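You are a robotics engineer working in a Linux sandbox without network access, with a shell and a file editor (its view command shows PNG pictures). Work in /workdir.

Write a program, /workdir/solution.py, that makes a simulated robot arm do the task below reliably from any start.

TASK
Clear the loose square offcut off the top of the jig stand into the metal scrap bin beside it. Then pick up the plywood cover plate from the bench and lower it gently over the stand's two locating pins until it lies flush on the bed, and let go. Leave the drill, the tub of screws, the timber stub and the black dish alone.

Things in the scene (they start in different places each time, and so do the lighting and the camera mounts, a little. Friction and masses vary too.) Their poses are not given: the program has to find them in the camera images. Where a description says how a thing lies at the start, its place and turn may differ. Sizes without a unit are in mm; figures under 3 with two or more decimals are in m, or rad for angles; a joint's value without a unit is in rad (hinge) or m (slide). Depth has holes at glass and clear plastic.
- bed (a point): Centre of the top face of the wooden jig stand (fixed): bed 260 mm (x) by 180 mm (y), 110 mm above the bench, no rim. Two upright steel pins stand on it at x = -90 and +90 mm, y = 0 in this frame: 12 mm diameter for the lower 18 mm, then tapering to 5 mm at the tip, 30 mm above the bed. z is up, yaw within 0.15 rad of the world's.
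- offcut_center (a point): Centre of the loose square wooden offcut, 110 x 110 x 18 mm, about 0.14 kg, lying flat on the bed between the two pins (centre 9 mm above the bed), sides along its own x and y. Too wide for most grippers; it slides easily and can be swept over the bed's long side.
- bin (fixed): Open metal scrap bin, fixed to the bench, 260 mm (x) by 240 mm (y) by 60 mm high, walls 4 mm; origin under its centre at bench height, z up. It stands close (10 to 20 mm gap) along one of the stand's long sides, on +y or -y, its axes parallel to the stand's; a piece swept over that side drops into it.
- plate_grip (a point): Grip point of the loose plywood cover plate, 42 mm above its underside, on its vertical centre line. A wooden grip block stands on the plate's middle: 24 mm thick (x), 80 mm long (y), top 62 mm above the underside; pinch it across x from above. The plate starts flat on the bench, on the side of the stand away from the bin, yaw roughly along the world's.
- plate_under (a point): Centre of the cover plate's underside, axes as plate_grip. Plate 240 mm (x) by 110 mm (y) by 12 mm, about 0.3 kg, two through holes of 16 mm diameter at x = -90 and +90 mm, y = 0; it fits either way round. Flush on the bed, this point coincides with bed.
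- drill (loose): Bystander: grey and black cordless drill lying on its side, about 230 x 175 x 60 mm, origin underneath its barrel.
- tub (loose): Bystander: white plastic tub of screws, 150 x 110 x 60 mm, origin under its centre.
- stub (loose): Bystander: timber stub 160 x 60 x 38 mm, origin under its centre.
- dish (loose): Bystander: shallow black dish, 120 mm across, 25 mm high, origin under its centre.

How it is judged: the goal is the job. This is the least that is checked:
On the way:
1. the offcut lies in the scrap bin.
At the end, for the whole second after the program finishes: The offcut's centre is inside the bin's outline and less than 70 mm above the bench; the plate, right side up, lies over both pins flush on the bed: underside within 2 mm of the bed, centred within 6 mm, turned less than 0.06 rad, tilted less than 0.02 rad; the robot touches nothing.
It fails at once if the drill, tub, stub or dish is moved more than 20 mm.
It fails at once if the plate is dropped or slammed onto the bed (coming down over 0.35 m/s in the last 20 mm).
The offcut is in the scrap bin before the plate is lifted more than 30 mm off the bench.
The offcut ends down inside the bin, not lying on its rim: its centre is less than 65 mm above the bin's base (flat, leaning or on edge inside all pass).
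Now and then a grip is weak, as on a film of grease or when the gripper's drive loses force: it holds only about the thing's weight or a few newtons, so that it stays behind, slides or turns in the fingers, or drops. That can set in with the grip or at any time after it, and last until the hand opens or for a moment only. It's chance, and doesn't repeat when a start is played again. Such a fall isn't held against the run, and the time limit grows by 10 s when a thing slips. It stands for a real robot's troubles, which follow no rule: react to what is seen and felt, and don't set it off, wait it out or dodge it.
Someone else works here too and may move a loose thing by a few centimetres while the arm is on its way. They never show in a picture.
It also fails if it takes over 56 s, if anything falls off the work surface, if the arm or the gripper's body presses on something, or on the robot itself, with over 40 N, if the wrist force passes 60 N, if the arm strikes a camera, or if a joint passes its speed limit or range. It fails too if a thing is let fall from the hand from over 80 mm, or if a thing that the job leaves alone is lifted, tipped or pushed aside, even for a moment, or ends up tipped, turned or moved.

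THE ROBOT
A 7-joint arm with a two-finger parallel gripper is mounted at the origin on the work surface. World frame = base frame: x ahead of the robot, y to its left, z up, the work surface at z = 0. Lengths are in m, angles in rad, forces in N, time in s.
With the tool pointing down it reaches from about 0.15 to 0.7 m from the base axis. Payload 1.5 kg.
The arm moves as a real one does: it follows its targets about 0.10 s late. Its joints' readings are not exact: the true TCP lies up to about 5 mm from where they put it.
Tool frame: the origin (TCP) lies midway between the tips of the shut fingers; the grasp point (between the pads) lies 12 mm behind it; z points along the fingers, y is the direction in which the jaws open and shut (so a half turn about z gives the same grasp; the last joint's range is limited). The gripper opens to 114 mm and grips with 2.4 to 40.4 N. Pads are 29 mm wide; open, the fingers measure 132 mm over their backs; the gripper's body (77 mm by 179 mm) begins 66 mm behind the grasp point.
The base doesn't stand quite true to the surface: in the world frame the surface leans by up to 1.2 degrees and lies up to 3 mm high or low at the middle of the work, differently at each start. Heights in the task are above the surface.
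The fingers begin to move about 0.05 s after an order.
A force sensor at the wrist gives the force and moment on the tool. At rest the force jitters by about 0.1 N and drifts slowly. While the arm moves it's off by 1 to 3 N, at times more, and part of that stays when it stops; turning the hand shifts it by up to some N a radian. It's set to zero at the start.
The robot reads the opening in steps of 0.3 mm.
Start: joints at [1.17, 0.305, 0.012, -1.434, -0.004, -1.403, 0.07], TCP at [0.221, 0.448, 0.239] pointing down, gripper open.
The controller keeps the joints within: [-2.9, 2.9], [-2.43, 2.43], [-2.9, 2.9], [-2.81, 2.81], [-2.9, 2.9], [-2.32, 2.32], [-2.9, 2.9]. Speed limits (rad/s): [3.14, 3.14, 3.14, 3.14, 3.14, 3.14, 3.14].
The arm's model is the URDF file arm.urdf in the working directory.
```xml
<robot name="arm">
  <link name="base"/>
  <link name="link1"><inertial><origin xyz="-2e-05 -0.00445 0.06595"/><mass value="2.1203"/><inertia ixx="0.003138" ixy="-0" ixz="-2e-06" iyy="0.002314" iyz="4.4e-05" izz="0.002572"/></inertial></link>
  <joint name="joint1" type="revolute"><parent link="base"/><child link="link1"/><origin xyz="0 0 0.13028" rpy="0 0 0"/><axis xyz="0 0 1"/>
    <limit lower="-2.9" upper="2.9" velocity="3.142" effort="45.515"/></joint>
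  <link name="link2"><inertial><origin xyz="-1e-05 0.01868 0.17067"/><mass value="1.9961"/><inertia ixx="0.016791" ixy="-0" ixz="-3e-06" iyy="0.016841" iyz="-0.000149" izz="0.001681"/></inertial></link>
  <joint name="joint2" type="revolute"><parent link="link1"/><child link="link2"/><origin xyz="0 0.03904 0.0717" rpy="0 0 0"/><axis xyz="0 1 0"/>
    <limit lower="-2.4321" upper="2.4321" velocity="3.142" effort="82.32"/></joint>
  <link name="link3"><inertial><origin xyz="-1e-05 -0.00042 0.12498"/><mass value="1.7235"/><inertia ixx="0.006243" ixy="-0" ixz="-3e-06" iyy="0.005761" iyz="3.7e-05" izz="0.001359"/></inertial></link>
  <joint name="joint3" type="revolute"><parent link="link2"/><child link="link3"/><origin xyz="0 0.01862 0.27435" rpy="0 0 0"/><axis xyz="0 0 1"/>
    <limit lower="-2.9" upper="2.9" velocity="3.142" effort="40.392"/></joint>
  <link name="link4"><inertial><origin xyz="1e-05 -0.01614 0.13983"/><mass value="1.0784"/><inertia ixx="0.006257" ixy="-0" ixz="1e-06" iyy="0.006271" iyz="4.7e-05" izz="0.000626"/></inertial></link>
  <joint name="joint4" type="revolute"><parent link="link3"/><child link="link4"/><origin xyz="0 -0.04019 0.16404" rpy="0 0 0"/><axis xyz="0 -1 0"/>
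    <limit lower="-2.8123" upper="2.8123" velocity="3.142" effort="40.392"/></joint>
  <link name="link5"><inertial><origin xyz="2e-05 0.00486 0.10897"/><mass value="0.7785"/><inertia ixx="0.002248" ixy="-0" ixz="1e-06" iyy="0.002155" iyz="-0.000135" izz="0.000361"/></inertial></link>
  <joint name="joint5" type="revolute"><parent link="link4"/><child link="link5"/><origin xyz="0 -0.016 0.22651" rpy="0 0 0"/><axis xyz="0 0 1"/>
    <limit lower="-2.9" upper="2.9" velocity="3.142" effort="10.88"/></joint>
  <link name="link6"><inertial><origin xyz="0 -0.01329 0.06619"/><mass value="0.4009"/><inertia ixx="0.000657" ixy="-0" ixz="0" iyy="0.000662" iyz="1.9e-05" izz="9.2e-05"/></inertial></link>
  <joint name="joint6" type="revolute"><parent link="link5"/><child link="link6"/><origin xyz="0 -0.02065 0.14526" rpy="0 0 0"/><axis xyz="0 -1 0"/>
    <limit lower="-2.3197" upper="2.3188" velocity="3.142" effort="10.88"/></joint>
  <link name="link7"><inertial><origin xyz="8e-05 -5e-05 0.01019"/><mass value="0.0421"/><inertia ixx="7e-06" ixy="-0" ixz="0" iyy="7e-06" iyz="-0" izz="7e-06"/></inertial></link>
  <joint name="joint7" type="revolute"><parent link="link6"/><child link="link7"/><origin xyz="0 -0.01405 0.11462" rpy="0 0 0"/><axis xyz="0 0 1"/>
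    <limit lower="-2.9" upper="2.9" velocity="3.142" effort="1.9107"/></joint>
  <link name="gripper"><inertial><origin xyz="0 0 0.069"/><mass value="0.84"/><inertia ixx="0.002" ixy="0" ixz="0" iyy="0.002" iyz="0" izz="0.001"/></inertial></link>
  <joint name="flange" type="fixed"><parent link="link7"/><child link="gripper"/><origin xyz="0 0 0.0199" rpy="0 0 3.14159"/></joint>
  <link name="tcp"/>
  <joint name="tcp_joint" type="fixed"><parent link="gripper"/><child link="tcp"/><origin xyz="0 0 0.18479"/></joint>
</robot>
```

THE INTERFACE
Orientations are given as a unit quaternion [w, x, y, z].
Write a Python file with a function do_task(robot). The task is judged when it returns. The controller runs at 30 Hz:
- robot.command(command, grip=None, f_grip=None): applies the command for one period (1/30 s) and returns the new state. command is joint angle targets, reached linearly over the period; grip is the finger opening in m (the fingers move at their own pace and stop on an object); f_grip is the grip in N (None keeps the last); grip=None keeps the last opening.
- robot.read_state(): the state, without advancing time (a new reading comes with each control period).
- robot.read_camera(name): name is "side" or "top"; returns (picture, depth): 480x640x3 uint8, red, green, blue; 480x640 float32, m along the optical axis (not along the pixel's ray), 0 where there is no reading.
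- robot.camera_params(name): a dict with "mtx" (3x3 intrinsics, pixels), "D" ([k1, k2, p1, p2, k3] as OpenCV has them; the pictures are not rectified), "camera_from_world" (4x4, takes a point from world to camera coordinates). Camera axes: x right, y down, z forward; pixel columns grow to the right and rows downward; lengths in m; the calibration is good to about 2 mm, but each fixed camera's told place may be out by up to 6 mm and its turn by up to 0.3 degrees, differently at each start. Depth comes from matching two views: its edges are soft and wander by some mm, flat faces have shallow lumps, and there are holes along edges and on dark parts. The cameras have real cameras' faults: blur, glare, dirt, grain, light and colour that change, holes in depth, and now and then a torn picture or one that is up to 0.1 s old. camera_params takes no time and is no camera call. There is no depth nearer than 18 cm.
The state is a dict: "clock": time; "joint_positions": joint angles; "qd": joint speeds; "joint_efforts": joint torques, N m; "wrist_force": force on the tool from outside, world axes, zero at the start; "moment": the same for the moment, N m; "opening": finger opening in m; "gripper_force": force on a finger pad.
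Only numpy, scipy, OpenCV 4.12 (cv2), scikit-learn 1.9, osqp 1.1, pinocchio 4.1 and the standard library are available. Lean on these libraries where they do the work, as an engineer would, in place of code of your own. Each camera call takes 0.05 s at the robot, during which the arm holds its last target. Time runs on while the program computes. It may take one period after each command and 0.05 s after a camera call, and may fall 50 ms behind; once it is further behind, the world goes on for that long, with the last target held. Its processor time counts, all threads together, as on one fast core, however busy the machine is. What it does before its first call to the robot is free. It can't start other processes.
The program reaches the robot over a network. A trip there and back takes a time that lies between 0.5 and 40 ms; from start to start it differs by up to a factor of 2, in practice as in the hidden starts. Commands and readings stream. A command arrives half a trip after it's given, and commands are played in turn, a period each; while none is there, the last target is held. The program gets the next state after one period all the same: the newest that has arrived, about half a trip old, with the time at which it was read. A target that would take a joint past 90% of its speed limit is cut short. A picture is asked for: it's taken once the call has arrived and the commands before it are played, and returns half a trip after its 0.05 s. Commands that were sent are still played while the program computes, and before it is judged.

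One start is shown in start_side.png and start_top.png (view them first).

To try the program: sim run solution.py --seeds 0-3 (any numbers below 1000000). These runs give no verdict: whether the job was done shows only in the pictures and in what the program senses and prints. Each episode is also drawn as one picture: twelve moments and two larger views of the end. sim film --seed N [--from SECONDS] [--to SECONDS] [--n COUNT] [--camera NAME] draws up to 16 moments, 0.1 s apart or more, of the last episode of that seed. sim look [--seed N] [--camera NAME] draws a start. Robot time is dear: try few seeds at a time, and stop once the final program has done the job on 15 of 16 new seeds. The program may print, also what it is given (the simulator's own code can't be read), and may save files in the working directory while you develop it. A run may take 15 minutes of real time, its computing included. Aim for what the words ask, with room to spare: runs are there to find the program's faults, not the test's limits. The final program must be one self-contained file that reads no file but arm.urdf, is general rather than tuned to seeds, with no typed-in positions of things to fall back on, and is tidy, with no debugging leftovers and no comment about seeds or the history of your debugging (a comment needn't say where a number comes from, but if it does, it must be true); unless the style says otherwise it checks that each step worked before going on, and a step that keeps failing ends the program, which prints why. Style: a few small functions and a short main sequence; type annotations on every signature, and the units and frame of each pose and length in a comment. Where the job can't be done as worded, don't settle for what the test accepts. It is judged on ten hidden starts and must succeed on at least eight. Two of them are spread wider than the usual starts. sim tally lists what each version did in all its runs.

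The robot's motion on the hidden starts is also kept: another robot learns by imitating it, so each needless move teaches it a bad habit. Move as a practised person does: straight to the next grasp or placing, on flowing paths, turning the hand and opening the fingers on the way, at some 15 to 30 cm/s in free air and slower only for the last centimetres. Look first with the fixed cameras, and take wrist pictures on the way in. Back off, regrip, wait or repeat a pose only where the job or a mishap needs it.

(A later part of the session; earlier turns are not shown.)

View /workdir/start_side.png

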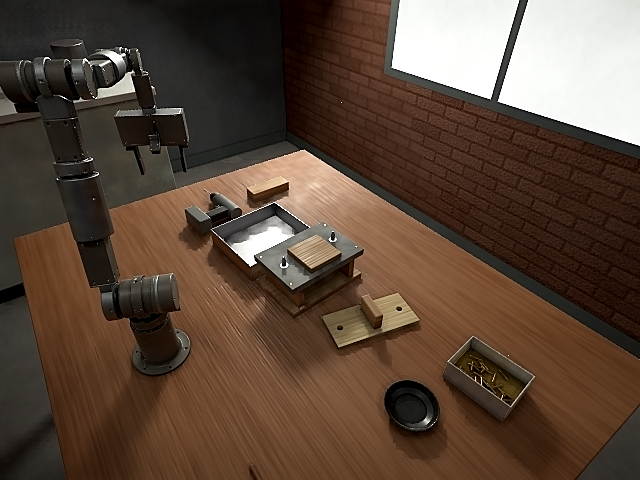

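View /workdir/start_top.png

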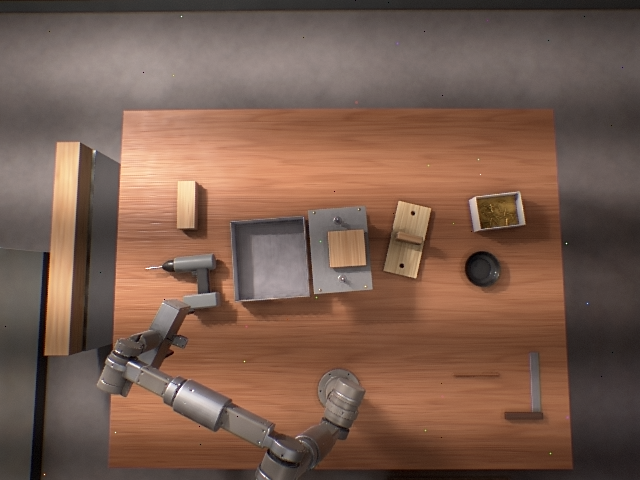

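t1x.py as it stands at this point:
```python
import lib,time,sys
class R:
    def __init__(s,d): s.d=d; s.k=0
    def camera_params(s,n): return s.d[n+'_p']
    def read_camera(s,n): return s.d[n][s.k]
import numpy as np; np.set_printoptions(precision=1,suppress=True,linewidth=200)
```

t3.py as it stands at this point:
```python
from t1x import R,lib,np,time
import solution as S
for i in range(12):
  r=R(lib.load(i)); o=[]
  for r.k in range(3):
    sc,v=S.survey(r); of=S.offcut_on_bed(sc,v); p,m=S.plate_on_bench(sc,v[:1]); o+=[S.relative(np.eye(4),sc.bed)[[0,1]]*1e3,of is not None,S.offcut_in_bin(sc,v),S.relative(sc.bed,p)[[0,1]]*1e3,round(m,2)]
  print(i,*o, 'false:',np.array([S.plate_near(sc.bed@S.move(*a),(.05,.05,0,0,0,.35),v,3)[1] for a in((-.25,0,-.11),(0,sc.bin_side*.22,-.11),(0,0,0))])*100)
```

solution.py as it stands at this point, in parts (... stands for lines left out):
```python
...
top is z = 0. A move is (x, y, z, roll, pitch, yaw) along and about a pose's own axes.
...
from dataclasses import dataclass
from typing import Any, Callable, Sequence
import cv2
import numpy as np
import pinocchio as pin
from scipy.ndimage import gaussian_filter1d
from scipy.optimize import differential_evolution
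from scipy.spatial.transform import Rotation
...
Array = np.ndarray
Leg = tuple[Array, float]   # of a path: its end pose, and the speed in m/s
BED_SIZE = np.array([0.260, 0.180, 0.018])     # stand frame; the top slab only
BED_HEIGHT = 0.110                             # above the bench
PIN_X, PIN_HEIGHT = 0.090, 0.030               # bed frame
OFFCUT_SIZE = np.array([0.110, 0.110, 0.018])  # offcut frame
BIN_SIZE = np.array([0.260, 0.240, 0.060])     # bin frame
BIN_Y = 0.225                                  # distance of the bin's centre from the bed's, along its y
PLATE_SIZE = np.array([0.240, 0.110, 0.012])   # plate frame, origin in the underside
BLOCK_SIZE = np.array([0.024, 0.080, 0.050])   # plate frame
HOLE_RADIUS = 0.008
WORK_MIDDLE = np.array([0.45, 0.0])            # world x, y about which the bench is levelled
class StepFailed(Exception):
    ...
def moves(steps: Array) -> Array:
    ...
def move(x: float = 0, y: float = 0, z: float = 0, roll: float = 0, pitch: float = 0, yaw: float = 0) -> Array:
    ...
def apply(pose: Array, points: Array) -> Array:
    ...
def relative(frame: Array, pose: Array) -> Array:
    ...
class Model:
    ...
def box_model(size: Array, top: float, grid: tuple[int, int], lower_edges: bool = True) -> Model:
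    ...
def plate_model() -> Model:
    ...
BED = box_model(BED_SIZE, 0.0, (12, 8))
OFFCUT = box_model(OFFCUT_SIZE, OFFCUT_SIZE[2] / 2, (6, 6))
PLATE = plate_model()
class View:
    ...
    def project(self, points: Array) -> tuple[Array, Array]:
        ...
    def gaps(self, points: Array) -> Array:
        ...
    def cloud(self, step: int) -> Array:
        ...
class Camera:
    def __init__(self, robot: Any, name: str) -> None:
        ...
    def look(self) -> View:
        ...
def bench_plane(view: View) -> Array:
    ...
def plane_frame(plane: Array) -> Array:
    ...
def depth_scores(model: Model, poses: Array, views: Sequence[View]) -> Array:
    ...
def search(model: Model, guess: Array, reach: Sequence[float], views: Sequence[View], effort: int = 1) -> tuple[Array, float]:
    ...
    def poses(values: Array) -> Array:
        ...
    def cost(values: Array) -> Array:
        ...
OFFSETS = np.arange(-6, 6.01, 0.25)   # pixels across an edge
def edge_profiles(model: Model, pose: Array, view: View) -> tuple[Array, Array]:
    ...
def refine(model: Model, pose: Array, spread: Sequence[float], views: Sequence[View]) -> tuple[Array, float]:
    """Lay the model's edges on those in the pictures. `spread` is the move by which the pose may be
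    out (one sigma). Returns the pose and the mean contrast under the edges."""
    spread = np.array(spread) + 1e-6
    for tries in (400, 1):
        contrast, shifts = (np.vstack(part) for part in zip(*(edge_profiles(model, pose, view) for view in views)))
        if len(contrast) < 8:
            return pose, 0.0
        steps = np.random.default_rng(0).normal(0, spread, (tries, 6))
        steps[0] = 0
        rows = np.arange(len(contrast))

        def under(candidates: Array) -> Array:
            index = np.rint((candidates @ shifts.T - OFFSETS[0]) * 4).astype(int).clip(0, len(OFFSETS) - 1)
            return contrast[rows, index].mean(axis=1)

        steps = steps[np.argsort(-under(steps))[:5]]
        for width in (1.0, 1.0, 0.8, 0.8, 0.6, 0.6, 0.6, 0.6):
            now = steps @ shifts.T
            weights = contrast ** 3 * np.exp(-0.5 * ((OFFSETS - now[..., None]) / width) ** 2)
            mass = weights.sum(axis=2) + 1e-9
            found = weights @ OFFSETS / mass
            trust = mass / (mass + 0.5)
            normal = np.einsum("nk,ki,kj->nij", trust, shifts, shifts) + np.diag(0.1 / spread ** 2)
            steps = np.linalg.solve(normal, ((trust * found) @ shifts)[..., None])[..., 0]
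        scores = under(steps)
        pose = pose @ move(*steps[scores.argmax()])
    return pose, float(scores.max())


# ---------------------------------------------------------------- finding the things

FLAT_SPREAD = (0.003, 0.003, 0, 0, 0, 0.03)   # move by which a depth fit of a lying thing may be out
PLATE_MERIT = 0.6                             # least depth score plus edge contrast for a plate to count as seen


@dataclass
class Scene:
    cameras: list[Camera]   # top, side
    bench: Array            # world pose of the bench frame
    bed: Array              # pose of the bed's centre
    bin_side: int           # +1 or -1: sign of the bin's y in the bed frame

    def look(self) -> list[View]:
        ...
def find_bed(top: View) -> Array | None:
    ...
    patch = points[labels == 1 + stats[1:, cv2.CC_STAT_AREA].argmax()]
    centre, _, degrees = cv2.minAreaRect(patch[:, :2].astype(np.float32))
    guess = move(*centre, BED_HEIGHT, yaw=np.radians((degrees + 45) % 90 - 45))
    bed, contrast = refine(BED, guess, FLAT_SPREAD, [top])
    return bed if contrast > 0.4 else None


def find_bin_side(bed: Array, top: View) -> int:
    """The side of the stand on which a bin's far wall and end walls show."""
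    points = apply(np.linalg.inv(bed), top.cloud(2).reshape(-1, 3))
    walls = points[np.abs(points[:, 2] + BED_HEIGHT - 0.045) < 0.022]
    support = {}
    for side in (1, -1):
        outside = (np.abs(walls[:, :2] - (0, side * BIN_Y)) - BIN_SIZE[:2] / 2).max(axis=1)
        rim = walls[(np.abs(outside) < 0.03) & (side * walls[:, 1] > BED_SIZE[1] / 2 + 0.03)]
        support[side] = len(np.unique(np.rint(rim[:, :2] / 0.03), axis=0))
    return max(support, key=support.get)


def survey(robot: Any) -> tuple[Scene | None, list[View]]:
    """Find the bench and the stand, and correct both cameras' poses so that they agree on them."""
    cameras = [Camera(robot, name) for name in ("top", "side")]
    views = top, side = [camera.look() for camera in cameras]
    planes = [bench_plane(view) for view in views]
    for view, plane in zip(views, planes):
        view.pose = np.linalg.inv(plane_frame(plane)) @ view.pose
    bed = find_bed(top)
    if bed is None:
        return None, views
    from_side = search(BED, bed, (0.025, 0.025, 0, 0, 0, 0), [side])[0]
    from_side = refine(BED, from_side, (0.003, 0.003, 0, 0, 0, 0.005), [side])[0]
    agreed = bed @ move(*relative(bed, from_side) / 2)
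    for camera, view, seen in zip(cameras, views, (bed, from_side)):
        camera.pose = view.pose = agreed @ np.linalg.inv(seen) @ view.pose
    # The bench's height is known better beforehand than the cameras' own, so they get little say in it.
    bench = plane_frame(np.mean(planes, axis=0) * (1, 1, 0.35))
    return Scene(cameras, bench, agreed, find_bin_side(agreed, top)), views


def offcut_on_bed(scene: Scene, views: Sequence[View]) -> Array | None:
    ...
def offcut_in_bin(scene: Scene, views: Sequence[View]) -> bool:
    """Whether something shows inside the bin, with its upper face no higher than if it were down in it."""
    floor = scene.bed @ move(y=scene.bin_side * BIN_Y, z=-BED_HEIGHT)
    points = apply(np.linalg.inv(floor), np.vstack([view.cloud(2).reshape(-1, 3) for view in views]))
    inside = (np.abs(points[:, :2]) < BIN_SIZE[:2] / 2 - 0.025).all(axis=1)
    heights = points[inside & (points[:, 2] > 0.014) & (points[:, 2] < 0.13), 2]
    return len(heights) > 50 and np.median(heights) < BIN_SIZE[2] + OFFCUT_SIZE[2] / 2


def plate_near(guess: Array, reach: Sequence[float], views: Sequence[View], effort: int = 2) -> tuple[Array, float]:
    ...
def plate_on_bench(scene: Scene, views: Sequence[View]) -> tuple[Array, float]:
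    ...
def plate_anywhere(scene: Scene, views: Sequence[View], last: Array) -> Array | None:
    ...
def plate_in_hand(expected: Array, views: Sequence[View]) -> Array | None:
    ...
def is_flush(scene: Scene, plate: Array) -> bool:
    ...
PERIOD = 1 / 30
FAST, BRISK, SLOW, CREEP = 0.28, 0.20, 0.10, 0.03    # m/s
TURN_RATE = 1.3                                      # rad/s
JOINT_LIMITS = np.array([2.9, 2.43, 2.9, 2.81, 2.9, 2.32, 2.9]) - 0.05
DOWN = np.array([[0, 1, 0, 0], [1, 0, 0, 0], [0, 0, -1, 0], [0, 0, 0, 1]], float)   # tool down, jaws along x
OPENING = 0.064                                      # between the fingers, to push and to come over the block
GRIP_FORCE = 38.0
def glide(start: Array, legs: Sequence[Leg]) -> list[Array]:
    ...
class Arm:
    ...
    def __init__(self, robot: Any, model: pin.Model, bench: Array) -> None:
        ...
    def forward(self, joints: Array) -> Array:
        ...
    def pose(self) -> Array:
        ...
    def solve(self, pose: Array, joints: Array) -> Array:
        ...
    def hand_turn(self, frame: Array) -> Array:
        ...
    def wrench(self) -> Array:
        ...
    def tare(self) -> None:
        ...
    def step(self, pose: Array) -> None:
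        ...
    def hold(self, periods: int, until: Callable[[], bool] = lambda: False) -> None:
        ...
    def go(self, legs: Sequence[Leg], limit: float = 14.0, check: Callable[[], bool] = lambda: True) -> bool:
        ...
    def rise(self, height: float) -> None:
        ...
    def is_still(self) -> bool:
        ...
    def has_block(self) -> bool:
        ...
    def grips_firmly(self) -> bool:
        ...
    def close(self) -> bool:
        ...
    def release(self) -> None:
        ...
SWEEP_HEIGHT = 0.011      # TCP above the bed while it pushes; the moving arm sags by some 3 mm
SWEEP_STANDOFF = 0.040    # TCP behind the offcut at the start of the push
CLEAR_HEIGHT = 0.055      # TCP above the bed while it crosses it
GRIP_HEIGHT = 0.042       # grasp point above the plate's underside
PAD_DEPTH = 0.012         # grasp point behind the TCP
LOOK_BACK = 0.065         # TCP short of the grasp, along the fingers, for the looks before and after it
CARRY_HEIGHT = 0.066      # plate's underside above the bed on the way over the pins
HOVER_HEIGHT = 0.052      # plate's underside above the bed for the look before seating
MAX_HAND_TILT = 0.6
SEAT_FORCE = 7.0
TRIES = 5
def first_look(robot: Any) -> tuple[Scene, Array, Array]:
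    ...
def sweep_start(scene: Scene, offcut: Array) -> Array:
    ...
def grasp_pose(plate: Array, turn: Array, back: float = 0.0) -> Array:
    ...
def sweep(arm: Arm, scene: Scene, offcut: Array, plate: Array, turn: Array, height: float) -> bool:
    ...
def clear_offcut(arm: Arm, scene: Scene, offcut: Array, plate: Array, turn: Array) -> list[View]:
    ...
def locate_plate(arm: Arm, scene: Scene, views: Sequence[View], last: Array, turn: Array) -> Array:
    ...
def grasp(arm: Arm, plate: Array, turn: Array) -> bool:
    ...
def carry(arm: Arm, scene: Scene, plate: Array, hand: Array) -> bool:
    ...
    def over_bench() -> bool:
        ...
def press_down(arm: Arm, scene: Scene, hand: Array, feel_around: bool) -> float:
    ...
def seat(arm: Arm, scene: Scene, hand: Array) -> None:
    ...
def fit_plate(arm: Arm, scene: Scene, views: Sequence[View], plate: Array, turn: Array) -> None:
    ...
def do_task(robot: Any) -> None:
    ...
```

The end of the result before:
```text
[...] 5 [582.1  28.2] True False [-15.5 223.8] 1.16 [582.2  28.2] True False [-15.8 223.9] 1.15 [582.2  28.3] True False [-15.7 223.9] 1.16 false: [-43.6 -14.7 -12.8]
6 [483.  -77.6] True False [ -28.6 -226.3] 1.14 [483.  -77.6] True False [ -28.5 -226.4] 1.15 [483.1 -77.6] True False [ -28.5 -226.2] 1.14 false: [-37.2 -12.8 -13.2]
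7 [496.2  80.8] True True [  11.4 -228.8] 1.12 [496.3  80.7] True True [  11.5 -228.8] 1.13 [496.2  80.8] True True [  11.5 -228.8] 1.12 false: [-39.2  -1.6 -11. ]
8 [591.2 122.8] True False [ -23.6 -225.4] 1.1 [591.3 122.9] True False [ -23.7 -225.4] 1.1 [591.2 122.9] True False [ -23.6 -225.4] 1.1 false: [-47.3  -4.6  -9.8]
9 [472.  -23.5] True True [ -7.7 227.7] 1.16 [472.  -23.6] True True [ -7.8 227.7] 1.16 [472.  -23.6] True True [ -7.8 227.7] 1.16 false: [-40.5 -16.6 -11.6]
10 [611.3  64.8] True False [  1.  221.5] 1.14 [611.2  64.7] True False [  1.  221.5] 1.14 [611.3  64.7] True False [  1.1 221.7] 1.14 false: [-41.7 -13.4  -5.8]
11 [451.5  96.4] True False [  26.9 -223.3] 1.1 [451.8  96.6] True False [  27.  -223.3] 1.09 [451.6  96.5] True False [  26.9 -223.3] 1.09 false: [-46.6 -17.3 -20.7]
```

```bash
cd /workdir; python - <<'E'
s=open('solution.py').read()
a=s.index("def find_bin_side");b=s.index("def survey")
s=s[:a]+'''def find_bin(bed: Array, top: View) -> Array:
    """Pose of the bin's base: the place along either long side of the stand where most wall shows on its outline."""
    points = apply(np.linalg.inv(bed), top.cloud(2).reshape(-1, 3))
    walls = points[(np.abs(points[:, 2] + BED_HEIGHT - 0.045) < 0.022) & (np.abs(points[:, 1]) > BED_SIZE[1] / 2 + 0.03), :2]

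    def support(centre: tuple[float, float]) -> float:
        outside = (np.abs(walls - centre) - BIN_SIZE[:2] / 2).max(axis=1)
        return np.exp(-(outside / 0.008) ** 2).sum() - (outside < -0.03).sum()

    centre = max(((x, y) for x in np.arange(-0.08, 0.081, 0.005) for y in (BIN_Y, -BIN_Y)), key=support)
    return bed @ move(*centre, -BED_HEIGHT)


'''+s[b:]
s=s.replace('''    bin_side: int           # +1 or -1: sign of the bin's y in the bed frame
''','''    bin: Array              # pose of the bin's base

    @property
    def bin_side(self) -> float:
        """+1 or -1: the sign of the bin's y in the bed frame."""
        return np.sign(relative(self.bed, self.bin)[1])
''').replace("find_bin_side(agreed","find_bin(agreed")
s=s.replace('''    floor = scene.bed @ move(y=scene.bin_side * BIN_Y, z=-BED_HEIGHT)
''','').replace("inv(floor)","inv(scene.bin)").replace("len(heights) > 50","len(heights) > 100").replace("BIN_SIZE[:2] / 2 - 0.025","BIN_SIZE[:2] / 2 - 0.022")
open('solution.py','w').write(s)
E
cat > t3.py <<'E'
from t1x import R,lib,np,time
import solution as S
for i in range(12):
  r=R(lib.load(i)); o=[]
  for r.k in range(3):
    sc,v=S.survey(r);  o+=[S.relative(sc.bed,sc.bin)[[0,1]]*1e3]
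    for w in v:
      p=S.apply(np.linalg.inv(sc.bin),w.cloud(2).reshape(-1,3)); o.append(((abs(p[:,:2])<S.BIN_SIZE[:2]/2-.022).all(1)&(p[:,2]>.014)&(p[:,2]<.13)).sum())
  print(i,*o)
E
python t3.py
```

```text
0 [   5. -225.] 0 31 [   0. -225.] 0 28 [   5. -225.] 0 21
1 [   5. -225.] 1 20 [   5. -225.] 0 16 [   5. -225.] 0 16
2 [ -10. -225.] 0 31 [ -10. -225.] 0 31 [ -10. -225.] 0 22
3 [  25. -225.] 0 23 [  25. -225.] 0 23 [  25. -225.] 0 24
4 [-15. 225.] 0 17 [-15. 225.] 0 20 [-15. 225.] 0 23
5 [  15. -225.] 0 13 [  15. -225.] 0 22 [  15. -225.] 0 22
6 [  5. 225.] 0 25 [ 10. 225.] 0 16 [ 10. 225.] 0 21
7 [ 20. 225.] 0 16 [ 20. 225.] 0 5 [ 20. 225.] 0 21
8 [ 15. 225.] 0 18 [ 15. 225.] 0 19 [ 15. 225.] 0 21
9 [  15. -225.] 0 34 [  20. -225.] 0 21 [  20. -225.] 0 24
10 [  -5. -225.] 0 39 [   0. -225.] 0 23 [  -5. -225.] 0 25
11 [-15. 225.] 0 20 [-15. 225.] 0 13 [-15. 225.] 0 14
```

```bash
cd /workdir; python - <<'E'
s=open('solution.py').read()
s=s.replace("np.median(heights) < BIN_SIZE[2] + OFFCUT_SIZE[2] / 2","np.percentile(heights, 25) < BIN_SIZE[2]").replace("Whether something shows inside the bin, with its upper face no higher than if it were down in it.","Whether a piece shows inside the bin, reaching down below the rim.")
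open('solution.py','w').write(s)
E
sim run dev.py --seeds 1-4
```

```text
seed 1: ran (14.7 s, 0.12 s of it while the program computed)
  peaks (forces smoothed over 0.04 s; joint_speed as a share of its limit): {'wrist_N': 9.44, 'joint_speed': 0.32}
  printed:
    0.1 survey [555.6  29.  135.7] side -1.0  
    0.1 offcut_on_bed [-9.3 14.2  9.   0.  -0.  46.6] 
    0.2 plate_near [  -5.8  223.  -110.    -0.     0.    23.3] 1.117 
    2.4 offcut_on_bed [-9.2 14.5  9.   0.  -0.  50.4] 
    5.9 sweep True 
    6.0 offcut_on_bed None 
    6.0 offcut_in_bin True 
    6.1 plate_near [  -6.4  223.7 -110.     0.     0.    21.1] 0.923 
    7.7 grasp True 
    9.9 carry True 
    10.3 plate_near [-0.4  0.6 51.8  8.9 -5.7  5.2] 0.983 
    10.3 plate_in_hand [-0.9  0.2 52.   0.5  1.9  7.1] exp [-0.5  1.  52.   0.4  1.9  2.6]
    12.3 press_down -0.003 [-0.2  0.4 12.4] moved [ 0.1 -0.3  0.6 -0.6 -1.1 -2.4]
    13.4 plate_near [ 0.7  0.4  0.4 17.9 -4.6 -6.4] 0.957 
    Done: the offcut is in the bin and the plate lies flush on the bed.
    data/r13244250.pkl
seed 2: ran (14.69 s, 0.13 s of it while the program computed)
  peaks (forces smoothed over 0.04 s; joint_speed as a share of its limit): {'wrist_N': 6.42, 'joint_speed': 0.29}
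  printed:
    0.1 survey [ 560.7   72.4 -122.5] side -1.0  
    0.1 offcut_on_bed [  4.9  -3.7   9.   -0.   -0.  188.1] 
    0.2 plate_near [   6.8  226.3 -110.    -0.    -0.  -247.6] 1.124 
    2.4 offcut_on_bed [  4.8  -3.6   9.    0.   -0.  186.9] 
    5.9 sweep True 
    6.0 offcut_on_bed None 
    6.0 offcut_in_bin True 
    6.0 plate_near [   4.4  227.1 -110.     0.    -0.  -245.9] 0.857 
    7.6 grasp True 
    9.8 carry True 
    10.3 plate_near [ 4.1 -1.5 50.7 -2.9 -7.7  3.6] 1.012 
    10.3 plate_in_hand [ 3.2 -2.2 52.1 -0.4 -0.   7.5] exp [-0.4  1.3 52.1 -0.4 -0.   4.3]
    12.3 press_down -0.002 [ 1.  -0.4  8.9] moved [ 0.3 -0.1  1.2  0.6 -1.  -0.6]
    13.4 plate_near [ 0.3  1.2  0.2  6.  -3.5 -3.4] 0.972 
    Done: the offcut is in the bin and the plate lies flush on the bed.
    data/r13243391.pkl
seed 3: ran (14.72 s, 0.12 s of it while the program computed)
  peaks (forces smoothed over 0.04 s; joint_speed as a share of its limit): {'wrist_N': 8.12, 'joint_speed': 0.32}
  printed:
    0.1 survey [582.1  28.1  24.1] side -1.0  
    0.1 offcut_on_bed [ 0.9 14.9  9.  -0.  -0.  71.8] 
    0.2 plate_near [ -15.5  223.8 -110.    -0.    -0.    11.5] 1.156 
    2.5 offcut_on_bed [ 0.9 15.1  9.  -0.  -0.  73.8] 
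    6.0 sweep True 
    6.1 offcut_on_bed None 
    6.1 offcut_in_bin True 
    6.1 plate_near [ -15.7  223.7 -110.    -0.    -0.    11.4] 1.061 
    7.7 grasp True 
    9.9 carry True 
    10.3 plate_near [ 0.6  0.9 51.3 -6.2  0.7  6.7] 1.073 
    10.3 plate_in_hand [ 0.6  1.1 51.3  0.5  1.3  7.9] exp [-0.1  0.8 51.3  0.5  1.3  2.2]
    12.3 press_down -0.004 [-0.8  0.  11.4] moved [ 0.1 -0.3 -0.7 -0.  -0.8 -2.2]
    13.4 plate_near [ 0.9  0.1 -1.4 -1.8  2.8 -5.5] 0.988 
    Done: the offcut is in the bin and the plate lies flush on the bed.
    data/r13244550.pkl
seed 4: ran (14.87 s, 0.09 s of it while the program computed)
  peaks (forces smoothed over 0.04 s; joint_speed as a share of its limit): {'wrist_N': 7.71, 'joint_speed': 0.27}
  printed:
    0.1 survey [ 614.6   -6.  -126.7] side -1.0  
    0.1 offcut_on_bed [  6.4  24.4   9.   -0.    0.  187.5] 
    0.2 plate_near [   4.5  223.5 -110.    -0.     0.   -18.5] 1.114 
    2.7 offcut_on_bed [  6.5  24.3   9.   -0.    0.  183. ] 
    6.3 sweep True 
    6.4 offcut_on_bed None 
    6.4 offcut_in_bin True 
    6.4 plate_near [   4.1  223.2 -110.    -0.    -0.   -16.4] 1.040 
    8.0 grasp True 
    10.1 carry True 
    10.5 plate_near [ -2.3  -0.6  50.6 -11.7  -0.6   1.9] 1.026 
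    10.5 plate_in_hand [-3.4 -1.2 52.1  0.5  0.1  4.7] exp [-0.1  0.8 52.1  0.5  0.1  2.3]
    12.4 press_down -0.003 [-1.4  0.1 10.8] moved [ 0.  -0.1  0.8  0.1 -0.9 -0.6]
    13.6 plate_near [ 1.1  0.6 -0.3 -8.5  3.7  3.3] 0.983 
    Done: the offcut is in the bin and the plate lies flush on the bed.
    data/r13244154.pkl
seed 1 drawn, picture: /workdir/pics/film_19_1.png
seed 2 drawn, picture: /workdir/pics/film_19_2.png
seed 3 drawn, picture: /workdir/pics/film_19_3.png
seed 4 drawn, picture: /workdir/pics/film_19_4.png
4 run
```

```bash
cd /workdir; sim run dev.py --seeds 5-14 | grep -v -E 'drawn|offcut_on_bed None'
```

```text
seed 5: ran (15.38 s, 0.14 s of it while the program computed)
  peaks (forces smoothed over 0.04 s; joint_speed as a share of its limit): {'wrist_N': 10.94, 'joint_speed': 0.38}
  printed:
    0.1 survey [522.2 -60.1 -63.5] side 1.0  
    0.1 offcut_on_bed [  9.8  19.7   9.    0.   -0.  -46. ] 
    0.2 plate_near [ -26.6 -220.  -110.     0.     0.  -187.1] 1.158 
    3.2 offcut_on_bed [  9.9  19.6   9.   -0.   -0.  -47.9] 
    6.5 sweep True 
    6.6 offcut_in_bin True 
    6.7 plate_near [ -27.1 -219.5 -110.    -0.     0.  -187.6] 1.041 
    8.2 grasp True 
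    10.4 carry True 
    10.9 plate_near [-1.7 -0.5 52.6 18.  -4.9  0. ] 0.904 
    10.9 plate_in_hand [-1.5 -0.6 51.7 -0.2  1.2  1.3] exp [-0.8 -0.3 51.7 -0.2  1.2 -0.8]
    12.9 press_down -0.004 [-2.4  1.1 13.8] moved [-0.  -0.2 -0.3 -0.9 -0.5 -0.6]
    14.1 plate_near [ 0.4  0.   0.4 12.4  2.1 -1.8] 0.917 
    Done: the offcut is in the bin and the plate lies flush on the bed.
    data/r13266597.pkl
seed 6: ran (15.08 s, 0.13 s of it while the program computed)
  peaks (forces smoothed over 0.04 s; joint_speed as a share of its limit): {'wrist_N': 9.41, 'joint_speed': 0.4}
  printed:
    0.1 survey [496.2  80.7 -35.9] side 1.0  
    0.1 offcut_on_bed [ 1.  -5.1  9.  -0.   0.  35.2] 
    0.2 plate_near [  11.4 -228.8 -110.    -0.    -0.   241.7] 1.125 
    2.7 offcut_on_bed [ 1.2 -4.9  9.  -0.  -0.  36.2] 
    6.2 sweep True 
    6.3 offcut_in_bin True 
    6.4 plate_near [  11.1 -226.8 -110.    -0.     0.   243.6] 0.986 
    8.0 grasp True 
    10.1 carry True 
    10.7 plate_near [-1.7 -1.1 50.2  9.8 -2.   0.2] 0.982 
    10.7 plate_in_hand [-2.5 -2.2 51.7 -0.9  2.6  2.2] exp [-1.  -0.5 51.7 -0.9  2.6 -1.1]
    12.6 press_down -0.003 [-0.2  0.4 11.1] moved [ 0.2 -0.   0.4 -0.8 -0.7  0.1]
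    13.8 plate_near [ 1.1  0.3 -1.  -7.   1.9  0.4] 0.975 
    Done: the offcut is in the bin and the plate lies flush on the bed.
    data/r13266170.pkl
seed 7: ran (14.82 s, 0.13 s of it while the program computed)
  peaks (forces smoothed over 0.04 s; joint_speed as a share of its limit): {'wrist_N': 11.87, 'joint_speed': 0.28}
  printed:
    0.1 survey [472.  -23.6 -79.2] side -1.0  
    0.1 offcut_on_bed [-1.4 18.6  9.   0.  -0.  83.1] 
    0.2 plate_near [  -7.7  227.7 -110.    -0.    -0.  -154.7] 1.163 
    2.4 offcut_on_bed [-1.5 18.9  9.   0.  -0.  84.7] 
    5.9 sweep True 
    6.0 offcut_in_bin True 
    6.1 plate_near [  -8.2  228.3 -110.     0.    -0.  -153.3] 0.996 
    7.7 grasp True 
    9.8 carry True 
    10.4 plate_near [-1.6  0.1 51.2  2.3  0.4  5. ] 1.038 
    10.4 plate_in_hand [-1.5  0.2 51.   0.1  2.4  5.6] exp [-0.2  1.  51.   0.1  2.4  2.7]
    12.4 press_down -0.003 [-2.1 -0.4 13.9] moved [ 0.1 -0.2  0.1 -0.2 -0.5 -1.2]
    13.5 plate_near [ 0.7  0.4 -0.   7.8 -2.4 -2.2] 0.920 
    Done: the offcut is in the bin and the plate lies flush on the bed.
    data/r13265845.pkl
seed 8: ran (15.33 s, 0.12 s of it while the program computed)
  peaks (forces smoothed over 0.04 s; joint_speed as a share of its limit): {'wrist_N': 9.79, 'joint_speed': 0.28}
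  printed:
    0.1 survey [591.2 122.8  85.4] side 1.0  
    0.1 offcut_on_bed [  9.7 -18.6   9.   -0.    0.  -32.7] 
    0.2 plate_near [ -23.6 -225.4 -110.    -0.    -0.  -168.2] 1.101 
    2.9 offcut_on_bed [  9.8 -18.5   9.   -0.   -0.  -31.9] 
    6.4 sweep True 
    6.5 offcut_in_bin True 
    6.6 plate_near [ -24.  -225.7 -110.    -0.    -0.  -172.1] 0.987 
    8.2 grasp True 
    10.4 carry True 
    10.9 plate_near [-0.1  0.6 52.4 -2.1 -8.3 -1.6] 0.997 
    10.9 plate_in_hand [-0.2  0.8 52.2 -0.1 -0.2  2.3] exp [ 0.1 -0.4 52.2 -0.1 -0.2 -1. ]
    12.9 press_down -0.004 [-1.   0.6 10.8] moved [-0.  -0.2  0.1 -0.6 -0.7 -0.9]
    14.0 plate_near [ 1.5 -0.6  0.  -8.1 -4.8 -4.5] 0.971 
    Done: the offcut is in the bin and the plate lies flush on the bed.
    data/r13266596.pkl
seed 9: ran (15.47 s, 0.14 s of it while the program computed)
  peaks (forces smoothed over 0.04 s; joint_speed as a share of its limit): {'wrist_N': 11.73, 'joint_speed': 0.33}
  printed:
    0.1 survey [483.  -77.7  83.7] side 1.0  
    0.1 offcut_on_bed [  6.2  23.7   9.   -0.    0.  -73.9] 
    0.2 plate_near [ -28.6 -226.3 -110.    -0.     0.  -304. ] 1.138 
    3.2 offcut_on_bed [  6.3  23.6   9.   -0.    0.  -74.5] 
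    6.5 sweep True 
    6.6 offcut_in_bin True 
    6.7 plate_near [ -28.2 -225.5 -110.    -0.     0.  -302.1] 1.008 
    8.3 grasp True 
    10.5 carry True 
    11.0 plate_near [-0.7 -1.3 53.  -0.9 -4.5 -2.6] 1.010 
    11.0 plate_in_hand [-0.7 -1.2 52.8 -0.4 -0.9 -1.1] exp [-1.3 -1.8 52.8 -0.4 -0.9 -5. ]
    13.0 press_down -0.004 [-2.8  1.  14.7] moved [-0.  -0.2 -0.2 -2.  -0.2 -0.5]
    14.2 plate_near [ 0.4 -0.6 -0.2  4.2 -1.  -2.2] 0.981 
    Done: the offcut is in the bin and the plate lies flush on the bed.
    data/r13280792.pkl
seed 10: ran (14.87 s, 0.11 s of it while the program computed)
  peaks (forces smoothed over 0.04 s; joint_speed as a share of its limit): {'wrist_N': 8.93, 'joint_speed': 0.25}
  printed:
    0.1 survey [ 611.2   64.7 -105.2] side -1.0  
    0.1 offcut_on_bed [   5.1   16.5    9.     0.    -0.  -143.7] 
    0.2 plate_near [   1.   221.5 -110.    -0.    -0.  -114.1] 1.138 
    2.5 offcut_on_bed [   5.    16.6    9.     0.    -0.  -143.1] 
    6.0 sweep True 
    6.2 offcut_in_bin True 
    6.2 plate_near [   0.3  221.8 -110.     0.    -0.  -113.9] 1.086 
    7.8 grasp True 
    9.9 carry True 
    10.5 plate_near [-0.6 -1.4 51.1 -2.4 -6.  -0.1] 1.064 
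    10.5 plate_in_hand [-1.4 -1.9 52.1 -0.5  0.   3.5] exp [-0.4  1.6 52.1 -0.5  0.   4. ]
    12.4 press_down -0.003 [-1.3 -0.4 11.9] moved [ 0.  -0.1  1.2  0.1 -1.  -0.8]
    13.6 plate_near [ 1.1  1.4  0.1  3.9 -5.3  0.9] 1.037 
    Done: the offcut is in the bin and the plate lies flush on the bed.
    data/r13280373.pkl
seed 11: ran (14.93 s, 0.12 s of it while the program computed)
  peaks (forces smoothed over 0.04 s; joint_speed as a share of its limit): {'wrist_N': 11.15, 'joint_speed': 0.29}
  printed:
    0.1 survey [ 451.3   96.5 -136. ] side 1.0  
    0.1 offcut_on_bed [ -2.2  -3.7   9.    0.   -0.  209.4] 
    0.2 plate_near [  26.9 -223.3 -110.    -0.     0.     7.7] 1.097 
    2.6 offcut_on_bed [ -1.8  -4.    9.   -0.   -0.  213.5] 
    6.0 sweep True 
    6.2 offcut_in_bin True 
    6.2 plate_near [  26.6 -222.4 -110.     0.     0.     3.8] 1.022 
    7.8 grasp True 
    10.0 carry True 
    10.5 plate_near [-3.5 -3.7 53.  -8.3 -3.8 -2.6] 0.814 
    10.5 plate_in_hand [-3.3 -2.9 52.  -1.9  4.4  1.2] exp [-1.2 -1.9 52.  -1.9  4.4 -3.9]
    12.5 press_down -0.004 [-2.  -0.6 12.6] moved [ 0.1  0.1 -0.6 -1.9 -1.1  0.9]
    13.6 plate_near [ 0.4 -0.2  1.1 12.5 -4.2 -2.9] 0.894 
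    Done: the offcut is in the bin and the plate lies flush on the bed.
    data/r13281176.pkl
seed 12: ran (14.46 s, 0.12 s of it while the program computed)
  peaks (forces smoothed over 0.04 s; joint_speed as a share of its limit): {'wrist_N': 11.2, 'joint_speed': 0.29}
  printed:
    0.1 survey [447.1  65.4 -96.4] side -1.0  
    0.1 offcut_on_bed [ -1.7   1.6   9.   -0.   -0.  270.2] 
    0.2 plate_near [  -6.   222.  -110.    -0.    -0.    29.6] 1.140 
    2.1 offcut_on_bed [ -1.6   1.5   9.   -0.   -0.  273.2] 
    5.6 sweep True 
    5.7 offcut_in_bin True 
    5.8 plate_near [  -6.4  222.2 -110.     0.     0.    29.5] 1.056 
    7.4 grasp True 
    9.5 carry True 
    10.1 plate_near [  0.4  -1.2  52.    1.8 -10.4   1.7] 1.066 
    10.1 plate_in_hand [ 0.2 -1.3 52.1  0.2  0.   7. ] exp [-0.1  0.2 52.1  0.2  0.   0.9]
    12.0 press_down -0.003 [-1.1  0.1 13.6] moved [ 0.1 -0.1  0.7  0.2 -0.1 -0.6]
    13.2 plate_near [ 1.   0.2  0.8 12.5 -3.3 -5. ] 0.940 
    Done: the offcut is in the bin and the plate lies flush on the bed.
    data/r13281584.pkl
seed 13: ran (15.14 s, 0.12 s of it while the program computed)
  peaks (forces smoothed over 0.04 s; joint_speed as a share of its limit): {'wrist_N': 5.57, 'joint_speed': 0.27}
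  printed:
    0.1 survey [530.8 -70.9 -72.3] side -1.0  
    0.1 offcut_on_bed [-1.1 15.8  9.   0.  -0.   2.8] 
    0.2 plate_near [ -16.1  228.6 -110.    -0.     0.   217.8] 1.123 
    2.6 offcut_on_bed [-1. 16.  9.  0. -0.  8.] 
    6.2 sweep True 
    6.3 offcut_in_bin True 
    6.3 plate_near [ -16.8  229.2 -110.    -0.    -0.   217. ] 1.004 
    8.0 grasp True 
    10.1 carry True 
    10.7 plate_near [  3.2   1.5  50.8   5.2 -11.7   3.3] 1.074 
    10.7 plate_in_hand [ 2.7  1.3 51.   1.   2.3  8.2] exp [-0.   2.8 51.   1.   2.3  5.7]
    12.7 press_down -0.004 [-0.4 -0.2  8.4] moved [ 0.5 -0.4 -0.6 -1.  -2.1 -0.3]
    13.8 plate_near [ 0.1  0.8  1.   8.1 -1.  -2.8] 0.993 
    Done: the offcut is in the bin and the plate lies flush on the bed.
    data/r13293625.pkl
seed 14: ran (15.18 s, 0.11 s of it while the program computed)
  peaks (forces smoothed over 0.04 s; joint_speed as a share of its limit): {'wrist_N': 7.67, 'joint_speed': 0.36}
  printed:
    0.1 survey [488.8  69.2 111.5] side 1.0  
    0.1 offcut_on_bed [  5.1 -15.    9.    0.   -0.  -45.2] 
    0.2 plate_near [  -1.4 -224.5 -110.    -0.     0.  -304.9] 1.143 
    2.8 offcut_on_bed [  5.1 -15.5   9.   -0.   -0.  -45.3] 
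    6.3 sweep True 
    6.4 offcut_in_bin True 
    6.5 plate_near [  -1.7 -224.1 -110.     0.     0.  -307. ] 1.006 
    8.1 grasp True 
    10.2 carry True 
    10.8 plate_near [-0.1 -1.3 50.9 -1.7 -7.4  2. ] 0.929 
    10.8 plate_in_hand [-0.5 -1.2 51.   0.   3.   5.5] exp [-1.4 -1.3 51.  -0.   3.  -3.7]
    12.8 press_down -0.003 [ 0.2  0.4 11.7] moved [ 0.3 -0.1 -0.1 -0.7 -0.7 -0.5]
    13.9 plate_near [ 0.5 -0.3  0.1  1.1  0.1 -4.8] 0.951 
    Done: the offcut is in the bin and the plate lies flush on the bed.
    data/r13294409.pkl
10 run
```

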